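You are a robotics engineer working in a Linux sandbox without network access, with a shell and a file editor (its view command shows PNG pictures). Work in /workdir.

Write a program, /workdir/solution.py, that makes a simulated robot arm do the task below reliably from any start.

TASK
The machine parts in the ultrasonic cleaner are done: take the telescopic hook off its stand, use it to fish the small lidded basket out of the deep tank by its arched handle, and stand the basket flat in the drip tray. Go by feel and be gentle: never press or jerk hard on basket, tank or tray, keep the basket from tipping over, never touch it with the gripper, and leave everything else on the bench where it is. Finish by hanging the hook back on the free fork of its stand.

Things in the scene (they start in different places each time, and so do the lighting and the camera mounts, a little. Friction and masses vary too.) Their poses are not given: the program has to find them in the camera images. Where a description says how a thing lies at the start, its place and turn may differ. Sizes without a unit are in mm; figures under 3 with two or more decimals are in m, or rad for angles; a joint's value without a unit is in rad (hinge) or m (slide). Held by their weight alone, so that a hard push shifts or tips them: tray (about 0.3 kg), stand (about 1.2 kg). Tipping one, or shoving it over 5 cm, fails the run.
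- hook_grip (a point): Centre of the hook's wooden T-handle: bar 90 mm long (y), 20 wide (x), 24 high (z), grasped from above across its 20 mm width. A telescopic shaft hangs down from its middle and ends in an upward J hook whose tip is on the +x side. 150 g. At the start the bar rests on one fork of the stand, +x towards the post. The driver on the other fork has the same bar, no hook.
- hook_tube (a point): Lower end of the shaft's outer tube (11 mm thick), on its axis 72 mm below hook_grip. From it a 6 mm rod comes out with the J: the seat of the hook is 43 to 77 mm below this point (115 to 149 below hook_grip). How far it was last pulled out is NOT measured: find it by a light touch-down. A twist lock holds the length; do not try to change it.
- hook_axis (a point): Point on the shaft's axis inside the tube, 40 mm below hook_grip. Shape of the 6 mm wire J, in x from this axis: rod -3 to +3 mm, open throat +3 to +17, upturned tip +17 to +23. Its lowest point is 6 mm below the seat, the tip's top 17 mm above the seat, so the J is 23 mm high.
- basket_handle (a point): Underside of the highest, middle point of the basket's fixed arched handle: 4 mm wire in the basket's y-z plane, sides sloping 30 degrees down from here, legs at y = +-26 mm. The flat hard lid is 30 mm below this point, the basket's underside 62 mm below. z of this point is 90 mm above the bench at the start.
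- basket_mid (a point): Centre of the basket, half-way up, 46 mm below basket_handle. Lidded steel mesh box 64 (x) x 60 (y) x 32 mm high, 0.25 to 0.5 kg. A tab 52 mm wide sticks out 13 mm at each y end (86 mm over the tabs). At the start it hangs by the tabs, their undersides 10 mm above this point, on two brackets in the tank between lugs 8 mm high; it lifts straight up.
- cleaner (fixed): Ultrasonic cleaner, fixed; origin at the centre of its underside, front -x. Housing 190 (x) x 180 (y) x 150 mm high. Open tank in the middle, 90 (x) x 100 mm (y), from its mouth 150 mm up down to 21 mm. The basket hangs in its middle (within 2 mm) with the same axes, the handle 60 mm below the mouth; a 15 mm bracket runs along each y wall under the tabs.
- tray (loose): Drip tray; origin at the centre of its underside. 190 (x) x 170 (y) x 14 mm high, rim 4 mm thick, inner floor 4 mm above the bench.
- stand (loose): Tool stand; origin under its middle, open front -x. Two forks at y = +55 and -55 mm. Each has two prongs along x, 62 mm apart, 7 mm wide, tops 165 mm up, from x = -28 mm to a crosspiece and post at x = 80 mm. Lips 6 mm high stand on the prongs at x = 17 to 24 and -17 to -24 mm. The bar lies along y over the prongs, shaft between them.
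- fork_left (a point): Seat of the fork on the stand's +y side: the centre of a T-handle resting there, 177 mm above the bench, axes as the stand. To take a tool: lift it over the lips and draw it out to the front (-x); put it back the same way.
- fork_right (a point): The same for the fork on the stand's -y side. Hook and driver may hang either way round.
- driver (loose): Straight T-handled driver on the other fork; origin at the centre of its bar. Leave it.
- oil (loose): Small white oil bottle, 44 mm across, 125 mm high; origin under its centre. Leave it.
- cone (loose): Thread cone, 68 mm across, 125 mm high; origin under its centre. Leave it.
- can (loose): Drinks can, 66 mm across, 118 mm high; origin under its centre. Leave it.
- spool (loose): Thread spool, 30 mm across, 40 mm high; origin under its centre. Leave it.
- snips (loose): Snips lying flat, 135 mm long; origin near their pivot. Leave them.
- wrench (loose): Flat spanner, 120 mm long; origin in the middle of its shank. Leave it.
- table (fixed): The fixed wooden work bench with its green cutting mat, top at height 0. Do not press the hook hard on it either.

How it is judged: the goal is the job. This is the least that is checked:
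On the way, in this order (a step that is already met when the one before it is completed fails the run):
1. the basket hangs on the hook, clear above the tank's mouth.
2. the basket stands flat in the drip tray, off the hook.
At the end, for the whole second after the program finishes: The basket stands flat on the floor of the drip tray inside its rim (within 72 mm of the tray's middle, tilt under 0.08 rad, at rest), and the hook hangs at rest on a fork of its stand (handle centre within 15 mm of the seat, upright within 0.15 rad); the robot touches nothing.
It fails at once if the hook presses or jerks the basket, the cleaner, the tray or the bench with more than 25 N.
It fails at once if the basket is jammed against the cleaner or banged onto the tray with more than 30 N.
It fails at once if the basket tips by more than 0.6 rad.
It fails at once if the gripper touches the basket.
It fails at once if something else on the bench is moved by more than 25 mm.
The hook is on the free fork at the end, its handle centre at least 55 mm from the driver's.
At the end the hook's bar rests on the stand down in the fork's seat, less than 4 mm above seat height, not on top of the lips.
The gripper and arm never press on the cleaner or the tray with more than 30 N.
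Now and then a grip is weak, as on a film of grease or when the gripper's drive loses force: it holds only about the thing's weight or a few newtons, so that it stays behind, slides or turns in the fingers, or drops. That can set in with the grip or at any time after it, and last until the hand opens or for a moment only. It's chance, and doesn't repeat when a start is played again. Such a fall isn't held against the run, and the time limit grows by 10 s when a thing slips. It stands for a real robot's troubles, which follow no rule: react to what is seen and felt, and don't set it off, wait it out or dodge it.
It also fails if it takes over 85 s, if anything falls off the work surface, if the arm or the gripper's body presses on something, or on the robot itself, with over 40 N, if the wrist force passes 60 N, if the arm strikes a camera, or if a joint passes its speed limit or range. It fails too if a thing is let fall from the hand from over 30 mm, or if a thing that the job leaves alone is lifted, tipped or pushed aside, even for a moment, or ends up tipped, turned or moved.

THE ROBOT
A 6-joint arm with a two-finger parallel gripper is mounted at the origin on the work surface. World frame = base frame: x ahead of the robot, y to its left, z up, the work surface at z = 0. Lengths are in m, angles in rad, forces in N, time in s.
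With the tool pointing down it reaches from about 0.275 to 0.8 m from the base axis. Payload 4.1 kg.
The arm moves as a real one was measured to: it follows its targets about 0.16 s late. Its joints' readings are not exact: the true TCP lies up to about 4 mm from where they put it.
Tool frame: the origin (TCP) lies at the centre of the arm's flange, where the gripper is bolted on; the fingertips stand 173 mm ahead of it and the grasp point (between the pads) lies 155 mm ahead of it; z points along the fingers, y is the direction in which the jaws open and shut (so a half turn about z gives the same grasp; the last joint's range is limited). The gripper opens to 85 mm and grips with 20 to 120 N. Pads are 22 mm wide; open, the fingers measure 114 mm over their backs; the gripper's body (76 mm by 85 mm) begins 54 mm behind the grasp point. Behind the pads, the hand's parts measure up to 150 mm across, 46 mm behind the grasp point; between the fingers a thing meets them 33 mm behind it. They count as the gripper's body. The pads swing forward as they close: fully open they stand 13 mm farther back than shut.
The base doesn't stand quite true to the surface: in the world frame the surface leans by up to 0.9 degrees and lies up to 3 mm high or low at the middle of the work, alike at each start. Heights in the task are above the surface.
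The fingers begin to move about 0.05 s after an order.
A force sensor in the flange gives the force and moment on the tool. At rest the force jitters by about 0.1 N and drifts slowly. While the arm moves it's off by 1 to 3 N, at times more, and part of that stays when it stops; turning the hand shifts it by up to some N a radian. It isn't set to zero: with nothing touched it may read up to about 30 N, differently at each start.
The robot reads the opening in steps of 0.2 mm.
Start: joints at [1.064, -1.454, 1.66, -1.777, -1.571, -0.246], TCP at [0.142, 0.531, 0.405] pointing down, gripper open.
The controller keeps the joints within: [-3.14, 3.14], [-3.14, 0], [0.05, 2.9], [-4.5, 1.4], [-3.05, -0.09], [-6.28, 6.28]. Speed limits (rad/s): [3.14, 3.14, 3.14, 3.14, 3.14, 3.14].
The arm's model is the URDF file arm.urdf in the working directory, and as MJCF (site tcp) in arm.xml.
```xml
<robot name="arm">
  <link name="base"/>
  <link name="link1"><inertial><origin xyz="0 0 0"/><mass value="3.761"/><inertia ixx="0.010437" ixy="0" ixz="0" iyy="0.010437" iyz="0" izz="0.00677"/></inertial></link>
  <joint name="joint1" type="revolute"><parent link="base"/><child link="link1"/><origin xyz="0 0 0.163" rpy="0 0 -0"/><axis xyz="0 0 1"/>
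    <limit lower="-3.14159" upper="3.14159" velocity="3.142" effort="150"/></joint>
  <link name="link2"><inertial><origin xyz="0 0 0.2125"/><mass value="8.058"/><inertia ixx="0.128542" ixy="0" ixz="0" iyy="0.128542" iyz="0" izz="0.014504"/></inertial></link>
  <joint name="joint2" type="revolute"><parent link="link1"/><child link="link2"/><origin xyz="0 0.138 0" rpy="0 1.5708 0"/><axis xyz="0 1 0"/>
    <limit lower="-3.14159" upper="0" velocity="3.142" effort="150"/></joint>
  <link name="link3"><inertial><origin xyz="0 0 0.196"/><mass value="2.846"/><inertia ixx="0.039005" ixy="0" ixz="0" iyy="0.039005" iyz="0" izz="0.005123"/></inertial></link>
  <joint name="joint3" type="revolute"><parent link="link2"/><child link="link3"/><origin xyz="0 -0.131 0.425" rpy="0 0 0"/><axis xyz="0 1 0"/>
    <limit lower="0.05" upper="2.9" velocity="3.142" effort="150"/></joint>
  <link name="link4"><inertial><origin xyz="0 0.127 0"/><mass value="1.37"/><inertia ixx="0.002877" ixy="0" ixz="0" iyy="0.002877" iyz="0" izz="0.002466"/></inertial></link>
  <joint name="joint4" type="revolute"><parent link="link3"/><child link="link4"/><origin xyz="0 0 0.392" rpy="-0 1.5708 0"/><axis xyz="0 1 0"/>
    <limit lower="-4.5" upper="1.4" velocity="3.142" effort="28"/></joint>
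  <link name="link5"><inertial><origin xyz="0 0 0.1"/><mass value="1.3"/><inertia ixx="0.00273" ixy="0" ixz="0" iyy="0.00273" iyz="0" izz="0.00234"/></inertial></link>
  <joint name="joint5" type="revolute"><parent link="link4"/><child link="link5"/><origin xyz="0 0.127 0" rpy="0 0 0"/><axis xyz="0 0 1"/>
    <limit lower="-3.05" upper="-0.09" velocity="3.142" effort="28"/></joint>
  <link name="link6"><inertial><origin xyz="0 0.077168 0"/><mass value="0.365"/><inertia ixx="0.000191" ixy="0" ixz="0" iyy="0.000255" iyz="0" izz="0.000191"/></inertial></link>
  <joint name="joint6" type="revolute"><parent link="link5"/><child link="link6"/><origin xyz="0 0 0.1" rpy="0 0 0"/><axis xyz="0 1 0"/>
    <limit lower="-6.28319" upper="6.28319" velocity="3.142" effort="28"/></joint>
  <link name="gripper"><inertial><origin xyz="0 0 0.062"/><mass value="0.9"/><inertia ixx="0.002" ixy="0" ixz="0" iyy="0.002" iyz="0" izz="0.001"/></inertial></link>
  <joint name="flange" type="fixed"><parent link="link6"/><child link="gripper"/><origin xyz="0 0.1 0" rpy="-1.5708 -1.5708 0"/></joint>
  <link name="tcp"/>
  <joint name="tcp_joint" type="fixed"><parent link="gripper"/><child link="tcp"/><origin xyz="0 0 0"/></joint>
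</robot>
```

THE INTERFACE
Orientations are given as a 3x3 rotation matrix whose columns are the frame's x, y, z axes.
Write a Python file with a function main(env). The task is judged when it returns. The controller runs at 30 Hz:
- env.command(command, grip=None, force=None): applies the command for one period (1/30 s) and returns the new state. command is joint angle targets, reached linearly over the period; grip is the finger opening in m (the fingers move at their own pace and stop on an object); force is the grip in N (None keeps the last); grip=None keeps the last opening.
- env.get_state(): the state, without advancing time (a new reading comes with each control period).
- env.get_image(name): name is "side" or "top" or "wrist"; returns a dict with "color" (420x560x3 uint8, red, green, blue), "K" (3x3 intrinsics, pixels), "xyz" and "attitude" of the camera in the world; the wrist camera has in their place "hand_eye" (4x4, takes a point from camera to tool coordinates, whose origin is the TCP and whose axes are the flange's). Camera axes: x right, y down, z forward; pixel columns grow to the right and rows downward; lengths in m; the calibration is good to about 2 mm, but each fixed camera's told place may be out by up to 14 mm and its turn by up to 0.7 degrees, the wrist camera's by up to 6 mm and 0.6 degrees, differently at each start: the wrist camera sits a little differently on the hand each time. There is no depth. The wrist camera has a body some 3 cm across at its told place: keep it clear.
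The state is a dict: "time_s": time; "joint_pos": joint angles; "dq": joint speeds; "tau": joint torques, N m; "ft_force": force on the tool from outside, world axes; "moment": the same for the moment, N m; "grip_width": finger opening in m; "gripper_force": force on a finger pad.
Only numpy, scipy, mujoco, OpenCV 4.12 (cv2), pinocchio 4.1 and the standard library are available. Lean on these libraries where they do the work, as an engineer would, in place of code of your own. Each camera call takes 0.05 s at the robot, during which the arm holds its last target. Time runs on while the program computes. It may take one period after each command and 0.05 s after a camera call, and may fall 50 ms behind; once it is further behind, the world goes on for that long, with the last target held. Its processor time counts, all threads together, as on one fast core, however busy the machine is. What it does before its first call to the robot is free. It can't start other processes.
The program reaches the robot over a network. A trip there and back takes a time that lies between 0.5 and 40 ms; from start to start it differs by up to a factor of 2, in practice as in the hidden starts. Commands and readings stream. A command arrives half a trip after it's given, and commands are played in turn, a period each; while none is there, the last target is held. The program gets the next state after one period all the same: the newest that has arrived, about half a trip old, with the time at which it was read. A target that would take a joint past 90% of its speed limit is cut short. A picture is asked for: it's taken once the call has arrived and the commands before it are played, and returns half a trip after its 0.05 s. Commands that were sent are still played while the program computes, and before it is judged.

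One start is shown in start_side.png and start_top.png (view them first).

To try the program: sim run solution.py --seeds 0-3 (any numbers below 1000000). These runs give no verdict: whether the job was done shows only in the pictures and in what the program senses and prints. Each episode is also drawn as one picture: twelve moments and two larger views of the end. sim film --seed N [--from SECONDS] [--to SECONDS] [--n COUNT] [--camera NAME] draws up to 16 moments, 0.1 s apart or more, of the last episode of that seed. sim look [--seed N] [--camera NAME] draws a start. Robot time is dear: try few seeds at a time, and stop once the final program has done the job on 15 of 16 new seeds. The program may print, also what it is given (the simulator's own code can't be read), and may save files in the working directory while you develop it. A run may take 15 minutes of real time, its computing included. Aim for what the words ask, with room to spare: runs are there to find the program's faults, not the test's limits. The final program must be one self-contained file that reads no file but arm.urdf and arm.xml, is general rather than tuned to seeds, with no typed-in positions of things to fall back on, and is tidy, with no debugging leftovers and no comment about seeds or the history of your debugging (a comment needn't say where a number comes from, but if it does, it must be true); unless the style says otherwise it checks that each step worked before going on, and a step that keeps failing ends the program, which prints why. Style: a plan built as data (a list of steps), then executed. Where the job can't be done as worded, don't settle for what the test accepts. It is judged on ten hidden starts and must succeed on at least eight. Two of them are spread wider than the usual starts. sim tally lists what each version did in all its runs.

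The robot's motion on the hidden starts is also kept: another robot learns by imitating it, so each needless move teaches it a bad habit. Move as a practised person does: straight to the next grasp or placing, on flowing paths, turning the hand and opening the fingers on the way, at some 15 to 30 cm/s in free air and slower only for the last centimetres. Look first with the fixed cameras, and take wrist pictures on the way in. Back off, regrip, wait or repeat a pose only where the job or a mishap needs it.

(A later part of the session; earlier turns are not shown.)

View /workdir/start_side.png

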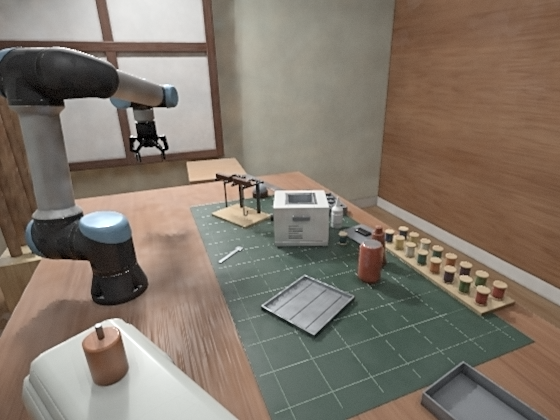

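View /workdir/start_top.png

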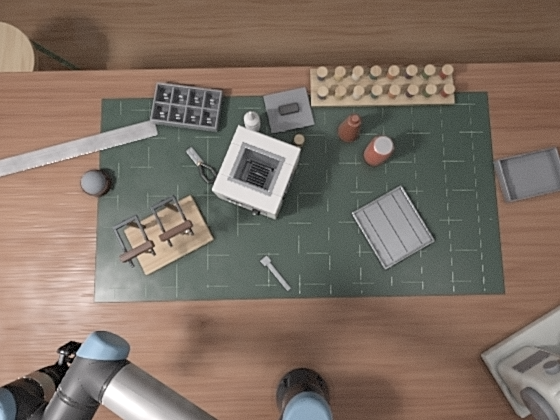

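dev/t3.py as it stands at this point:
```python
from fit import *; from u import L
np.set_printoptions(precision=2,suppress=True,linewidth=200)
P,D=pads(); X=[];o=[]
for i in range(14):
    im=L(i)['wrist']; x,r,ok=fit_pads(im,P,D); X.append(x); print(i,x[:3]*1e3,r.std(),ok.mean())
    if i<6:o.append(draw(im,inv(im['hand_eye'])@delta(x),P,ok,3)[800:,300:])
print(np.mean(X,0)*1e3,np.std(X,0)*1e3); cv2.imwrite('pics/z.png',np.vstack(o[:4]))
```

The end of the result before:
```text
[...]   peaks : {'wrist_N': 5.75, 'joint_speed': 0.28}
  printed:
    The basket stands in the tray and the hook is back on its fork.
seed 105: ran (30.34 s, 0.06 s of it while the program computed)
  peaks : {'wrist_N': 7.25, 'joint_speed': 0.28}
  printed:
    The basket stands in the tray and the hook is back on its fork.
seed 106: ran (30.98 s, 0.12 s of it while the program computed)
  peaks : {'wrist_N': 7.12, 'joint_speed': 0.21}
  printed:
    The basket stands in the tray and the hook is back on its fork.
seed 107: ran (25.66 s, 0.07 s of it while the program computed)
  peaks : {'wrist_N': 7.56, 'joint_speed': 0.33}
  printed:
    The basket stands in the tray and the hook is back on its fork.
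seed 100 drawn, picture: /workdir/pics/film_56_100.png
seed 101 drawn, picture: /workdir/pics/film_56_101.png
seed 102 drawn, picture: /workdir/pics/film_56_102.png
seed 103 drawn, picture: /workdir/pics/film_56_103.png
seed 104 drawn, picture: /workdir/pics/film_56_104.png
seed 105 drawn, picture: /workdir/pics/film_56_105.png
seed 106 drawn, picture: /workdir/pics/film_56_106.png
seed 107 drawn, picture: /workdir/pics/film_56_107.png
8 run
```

```bash
cd /workdir; cat > dev/ends.py <<'E'
import cv2,sys,glob,numpy as np,os
I=[]
for s in range(int(sys.argv[1]),int(sys.argv[2])+1):
    f=max(glob.glob(f'pics/film_*_{s}.png'),key=os.path.getmtime); i=cv2.imread(f)[675:]; i=np.hstack([i[:,150:600],i[40:390,680:1160][:,:,:].repeat(1,0) if 0 else cv2.resize(i[50:350,690:1150],(690,i.shape[0]))]); cv2.putText(i,str(s),(5,50),0,1,(0,255,255),2); I.append(cv2.resize(i,None,fx=.85,fy=.85))
cv2.imwrite('pics/z.png',np.vstack([np.hstack(I[k:k+2]) for k in range(0,len(I),2)]))
E
python dev/ends.py 100 107; sim film --seed 107 --from 11.5 --to 19 --n 16 --camera wrist
```

View /workdir/pics/z.png

```text
picture: /workdir/pics/part_0_107.png
```

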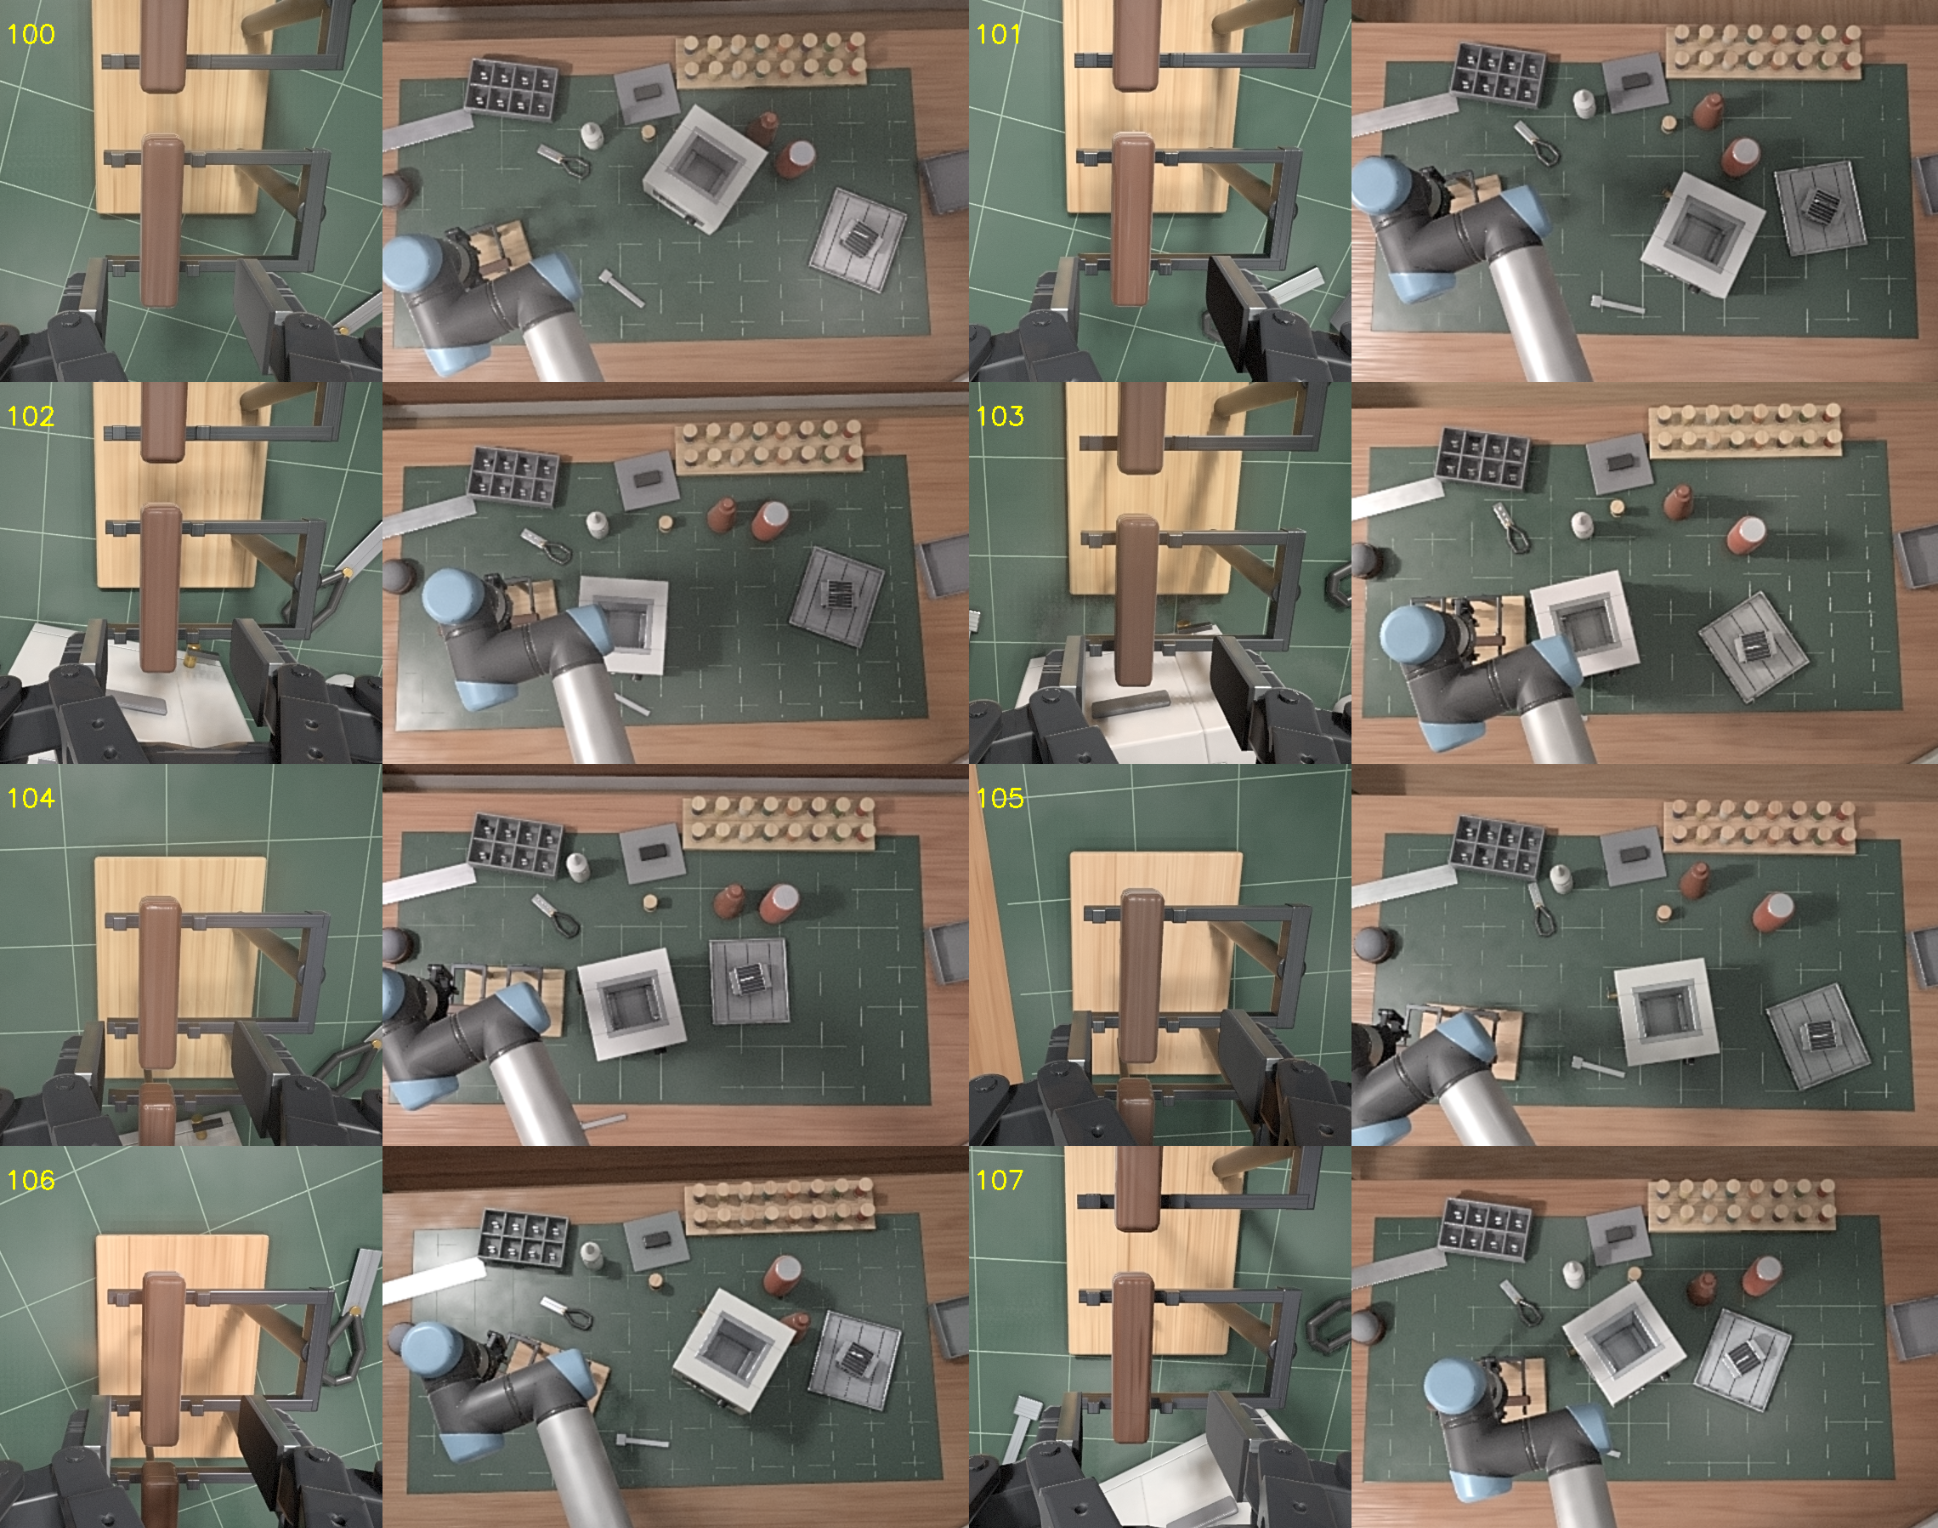

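View /workdir/pics/part_0_107.png

```bash
cd /workdir; sim run solution.py --seeds 108-115 | sed "s,(forces.*limit),," | grep -v -e drawn -e printed; python dev/ends.py 108 115
```

View /workdir/pics/z.png

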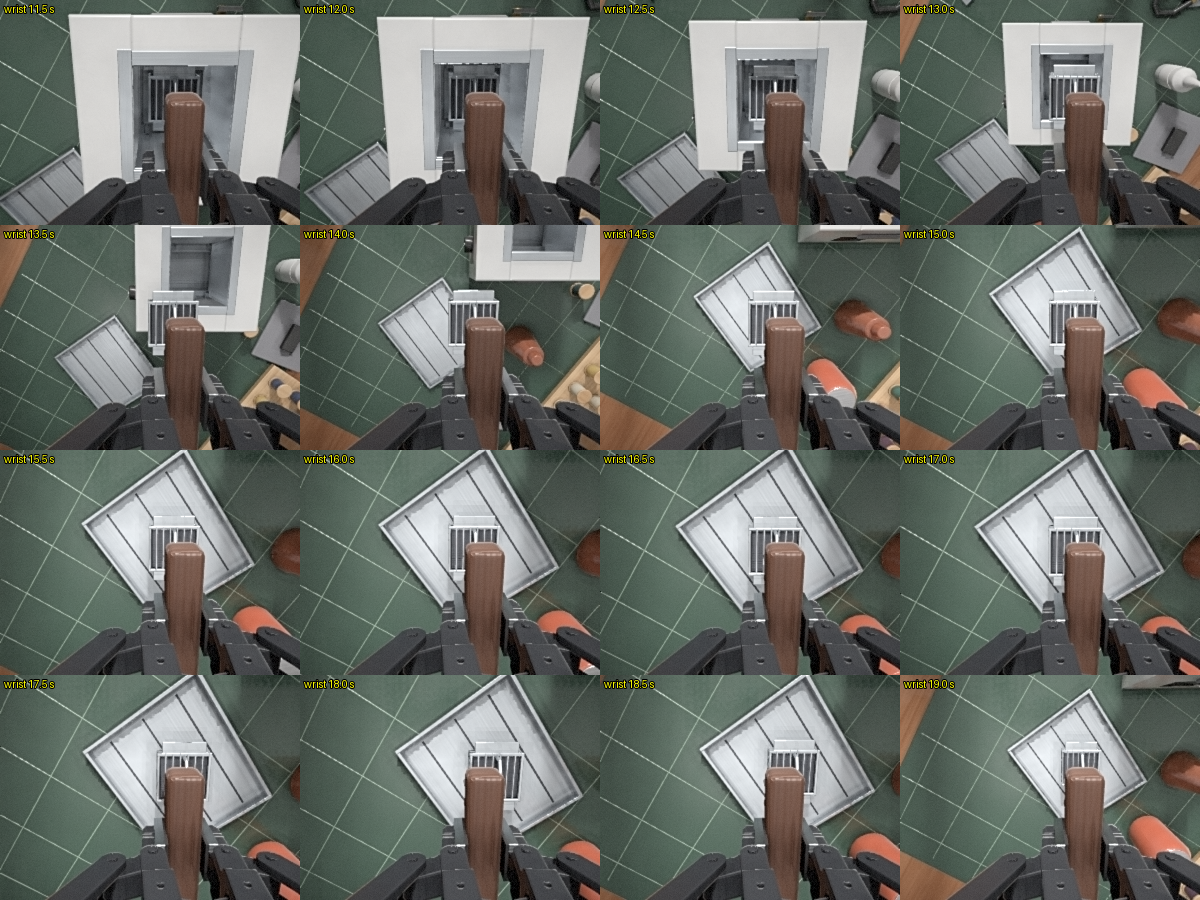

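```text
seed 108: ran (26.46 s, 0.06 s of it while the program computed)
  peaks : {'wrist_N': 6.91, 'joint_speed': 0.22}
    The basket stands in the tray and the hook is back on its fork.
seed 109: ran (26.77 s, 0.07 s of it while the program computed)
  peaks : {'wrist_N': 5.74, 'joint_speed': 0.45}
    The basket stands in the tray and the hook is back on its fork.
seed 110: ran (28.01 s, 0.06 s of it while the program computed)
  peaks : {'wrist_N': 6.88, 'joint_speed': 0.36}
    The basket stands in the tray and the hook is back on its fork.
seed 111: ran (26.4 s, 0.13 s of it while the program computed)
  peaks : {'wrist_N': 6.03, 'joint_speed': 0.29}
    The basket stands in the tray and the hook is back on its fork.
seed 112: ran (30.53 s)
  peaks : {'wrist_N': 7.27, 'joint_speed': 0.25}
    The basket stands in the tray and the hook is back on its fork.
seed 113: ran (29.54 s, 0.07 s of it while the program computed)
  peaks : {'wrist_N': 6.51, 'joint_speed': 0.34}
    The basket stands in the tray and the hook is back on its fork.
seed 114: ran (29.57 s, 0.12 s of it while the program computed)
  peaks : {'wrist_N': 6.77, 'joint_speed': 0.43}
    The basket stands in the tray and the hook is back on its fork.
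seed 115: ran (31.07 s, 0.06 s of it while the program computed)
  peaks : {'wrist_N': 5.24, 'joint_speed': 0.42}
    The basket stands in the tray and the hook is back on its fork.
8 run
```

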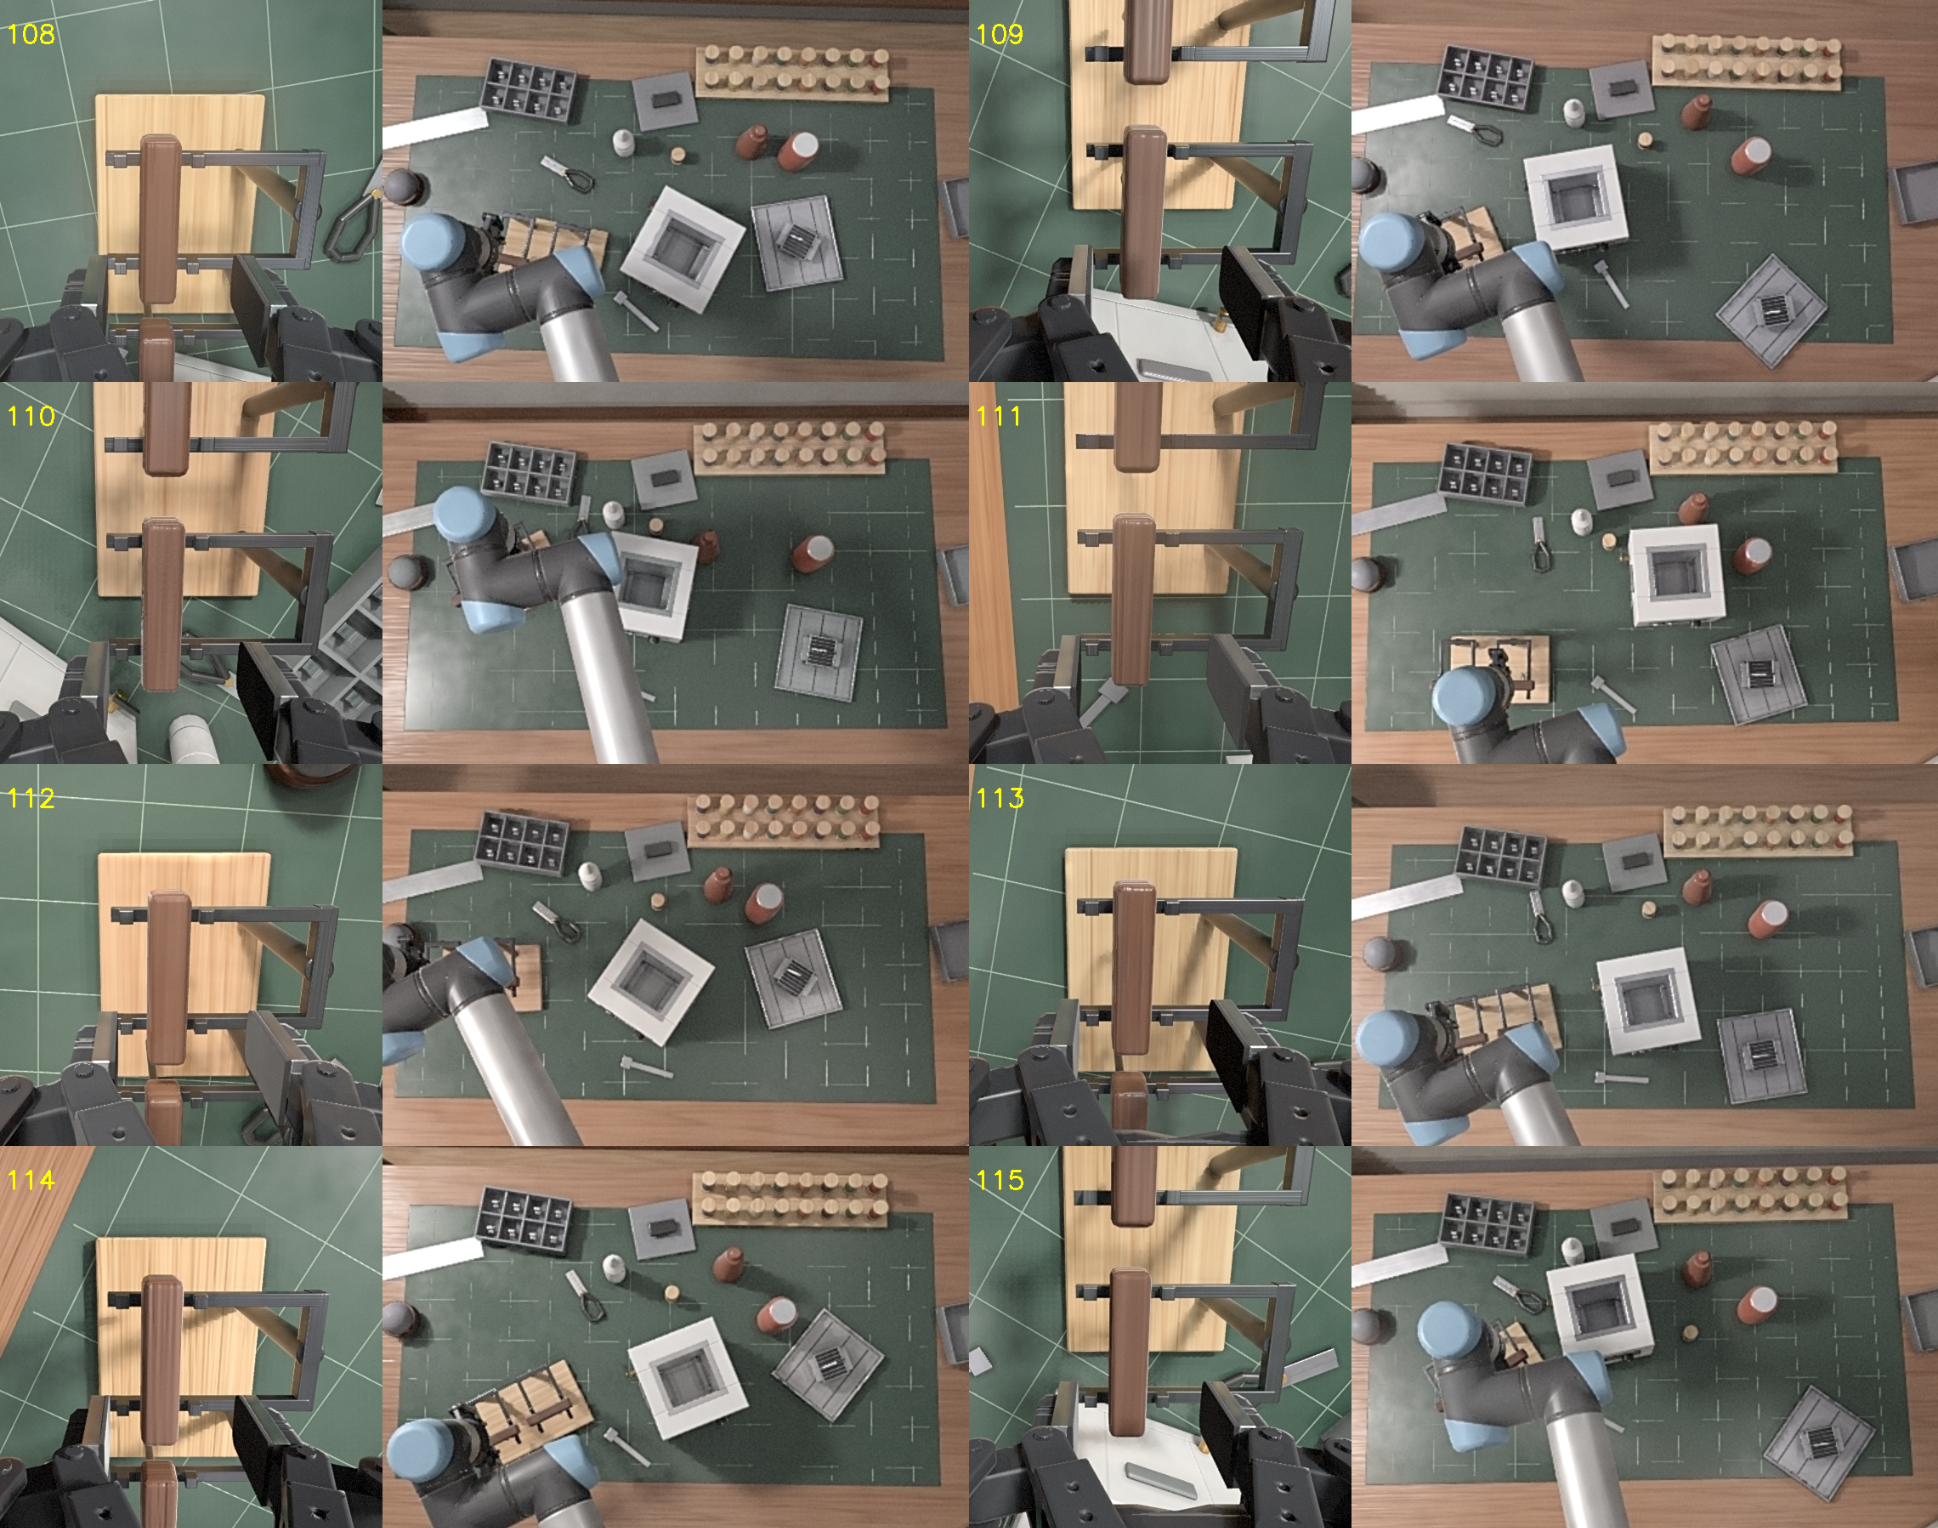

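```bash
cd /workdir; sim tally solution.py | tail -8; python - <<'E'
import ast,re
s=open('solution.py').read(); t=ast.parse(s)
names={n.name for n in ast.walk(t) if isinstance(n,(ast.FunctionDef,ast.ClassDef))}|{n.id for n in ast.walk(t) if isinstance(n,ast.Name)}|{a.asname or a.name for n in ast.walk(t) if isinstance(n,(ast.Import,ast.ImportFrom)) for a in n.names}
print('used once:',[n for n in names if len(re.findall(r'\b'+n+r'\b',s))<2]); print(len(s.splitlines()), re.findall(r'seed|pickle|open\(|debug|mark',s))
E
rm -rf data old o.txt dev
```

```text
version 4, dev/run.py: 1 runs, on seeds 1; peak wrist force 61 N, highest fall 2 mm, largest shift of a thing to be left alone 0 mm
version 5, dev/run.py: 2 runs, on seeds 1-2; peak wrist force 14 N, highest fall 2 mm, largest shift of a thing to be left alone 0 mm
version 6, dev/run.py: 8 runs, on seeds 3-10; peak wrist force 61 N, highest fall 2 mm, largest shift of a thing to be left alone 8 mm
version 7, dev/run.py: 4 runs, on seeds 11-14; peak wrist force 10 N, highest fall 2 mm, largest shift of a thing to be left alone 0 mm
version 8, dev/run.py: 1 runs, on seeds 15; peak wrist force 10 N, highest fall 2 mm, largest shift of a thing to be left alone 0 mm
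version 9, dev/run.py: 5 runs, on seeds 16-20; peak wrist force 60 N, highest fall 7 mm, largest shift of a thing to be left alone 0 mm
version 10, dev/run.py: 3 runs, on seeds 16,21-22; peak wrist force 8 N, highest fall 2 mm, largest shift of a thing to be left alone 7 mm
version 11, solution.py as it stands: 16 runs, on seeds 100-115; peak wrist force 8 N, highest fall 2 mm, largest shift of a thing to be left alone 0 mm
used once: ['property', 'type', 'bool', 'float', 'zip', 'int', 'Exception', 'main']
959 []
```

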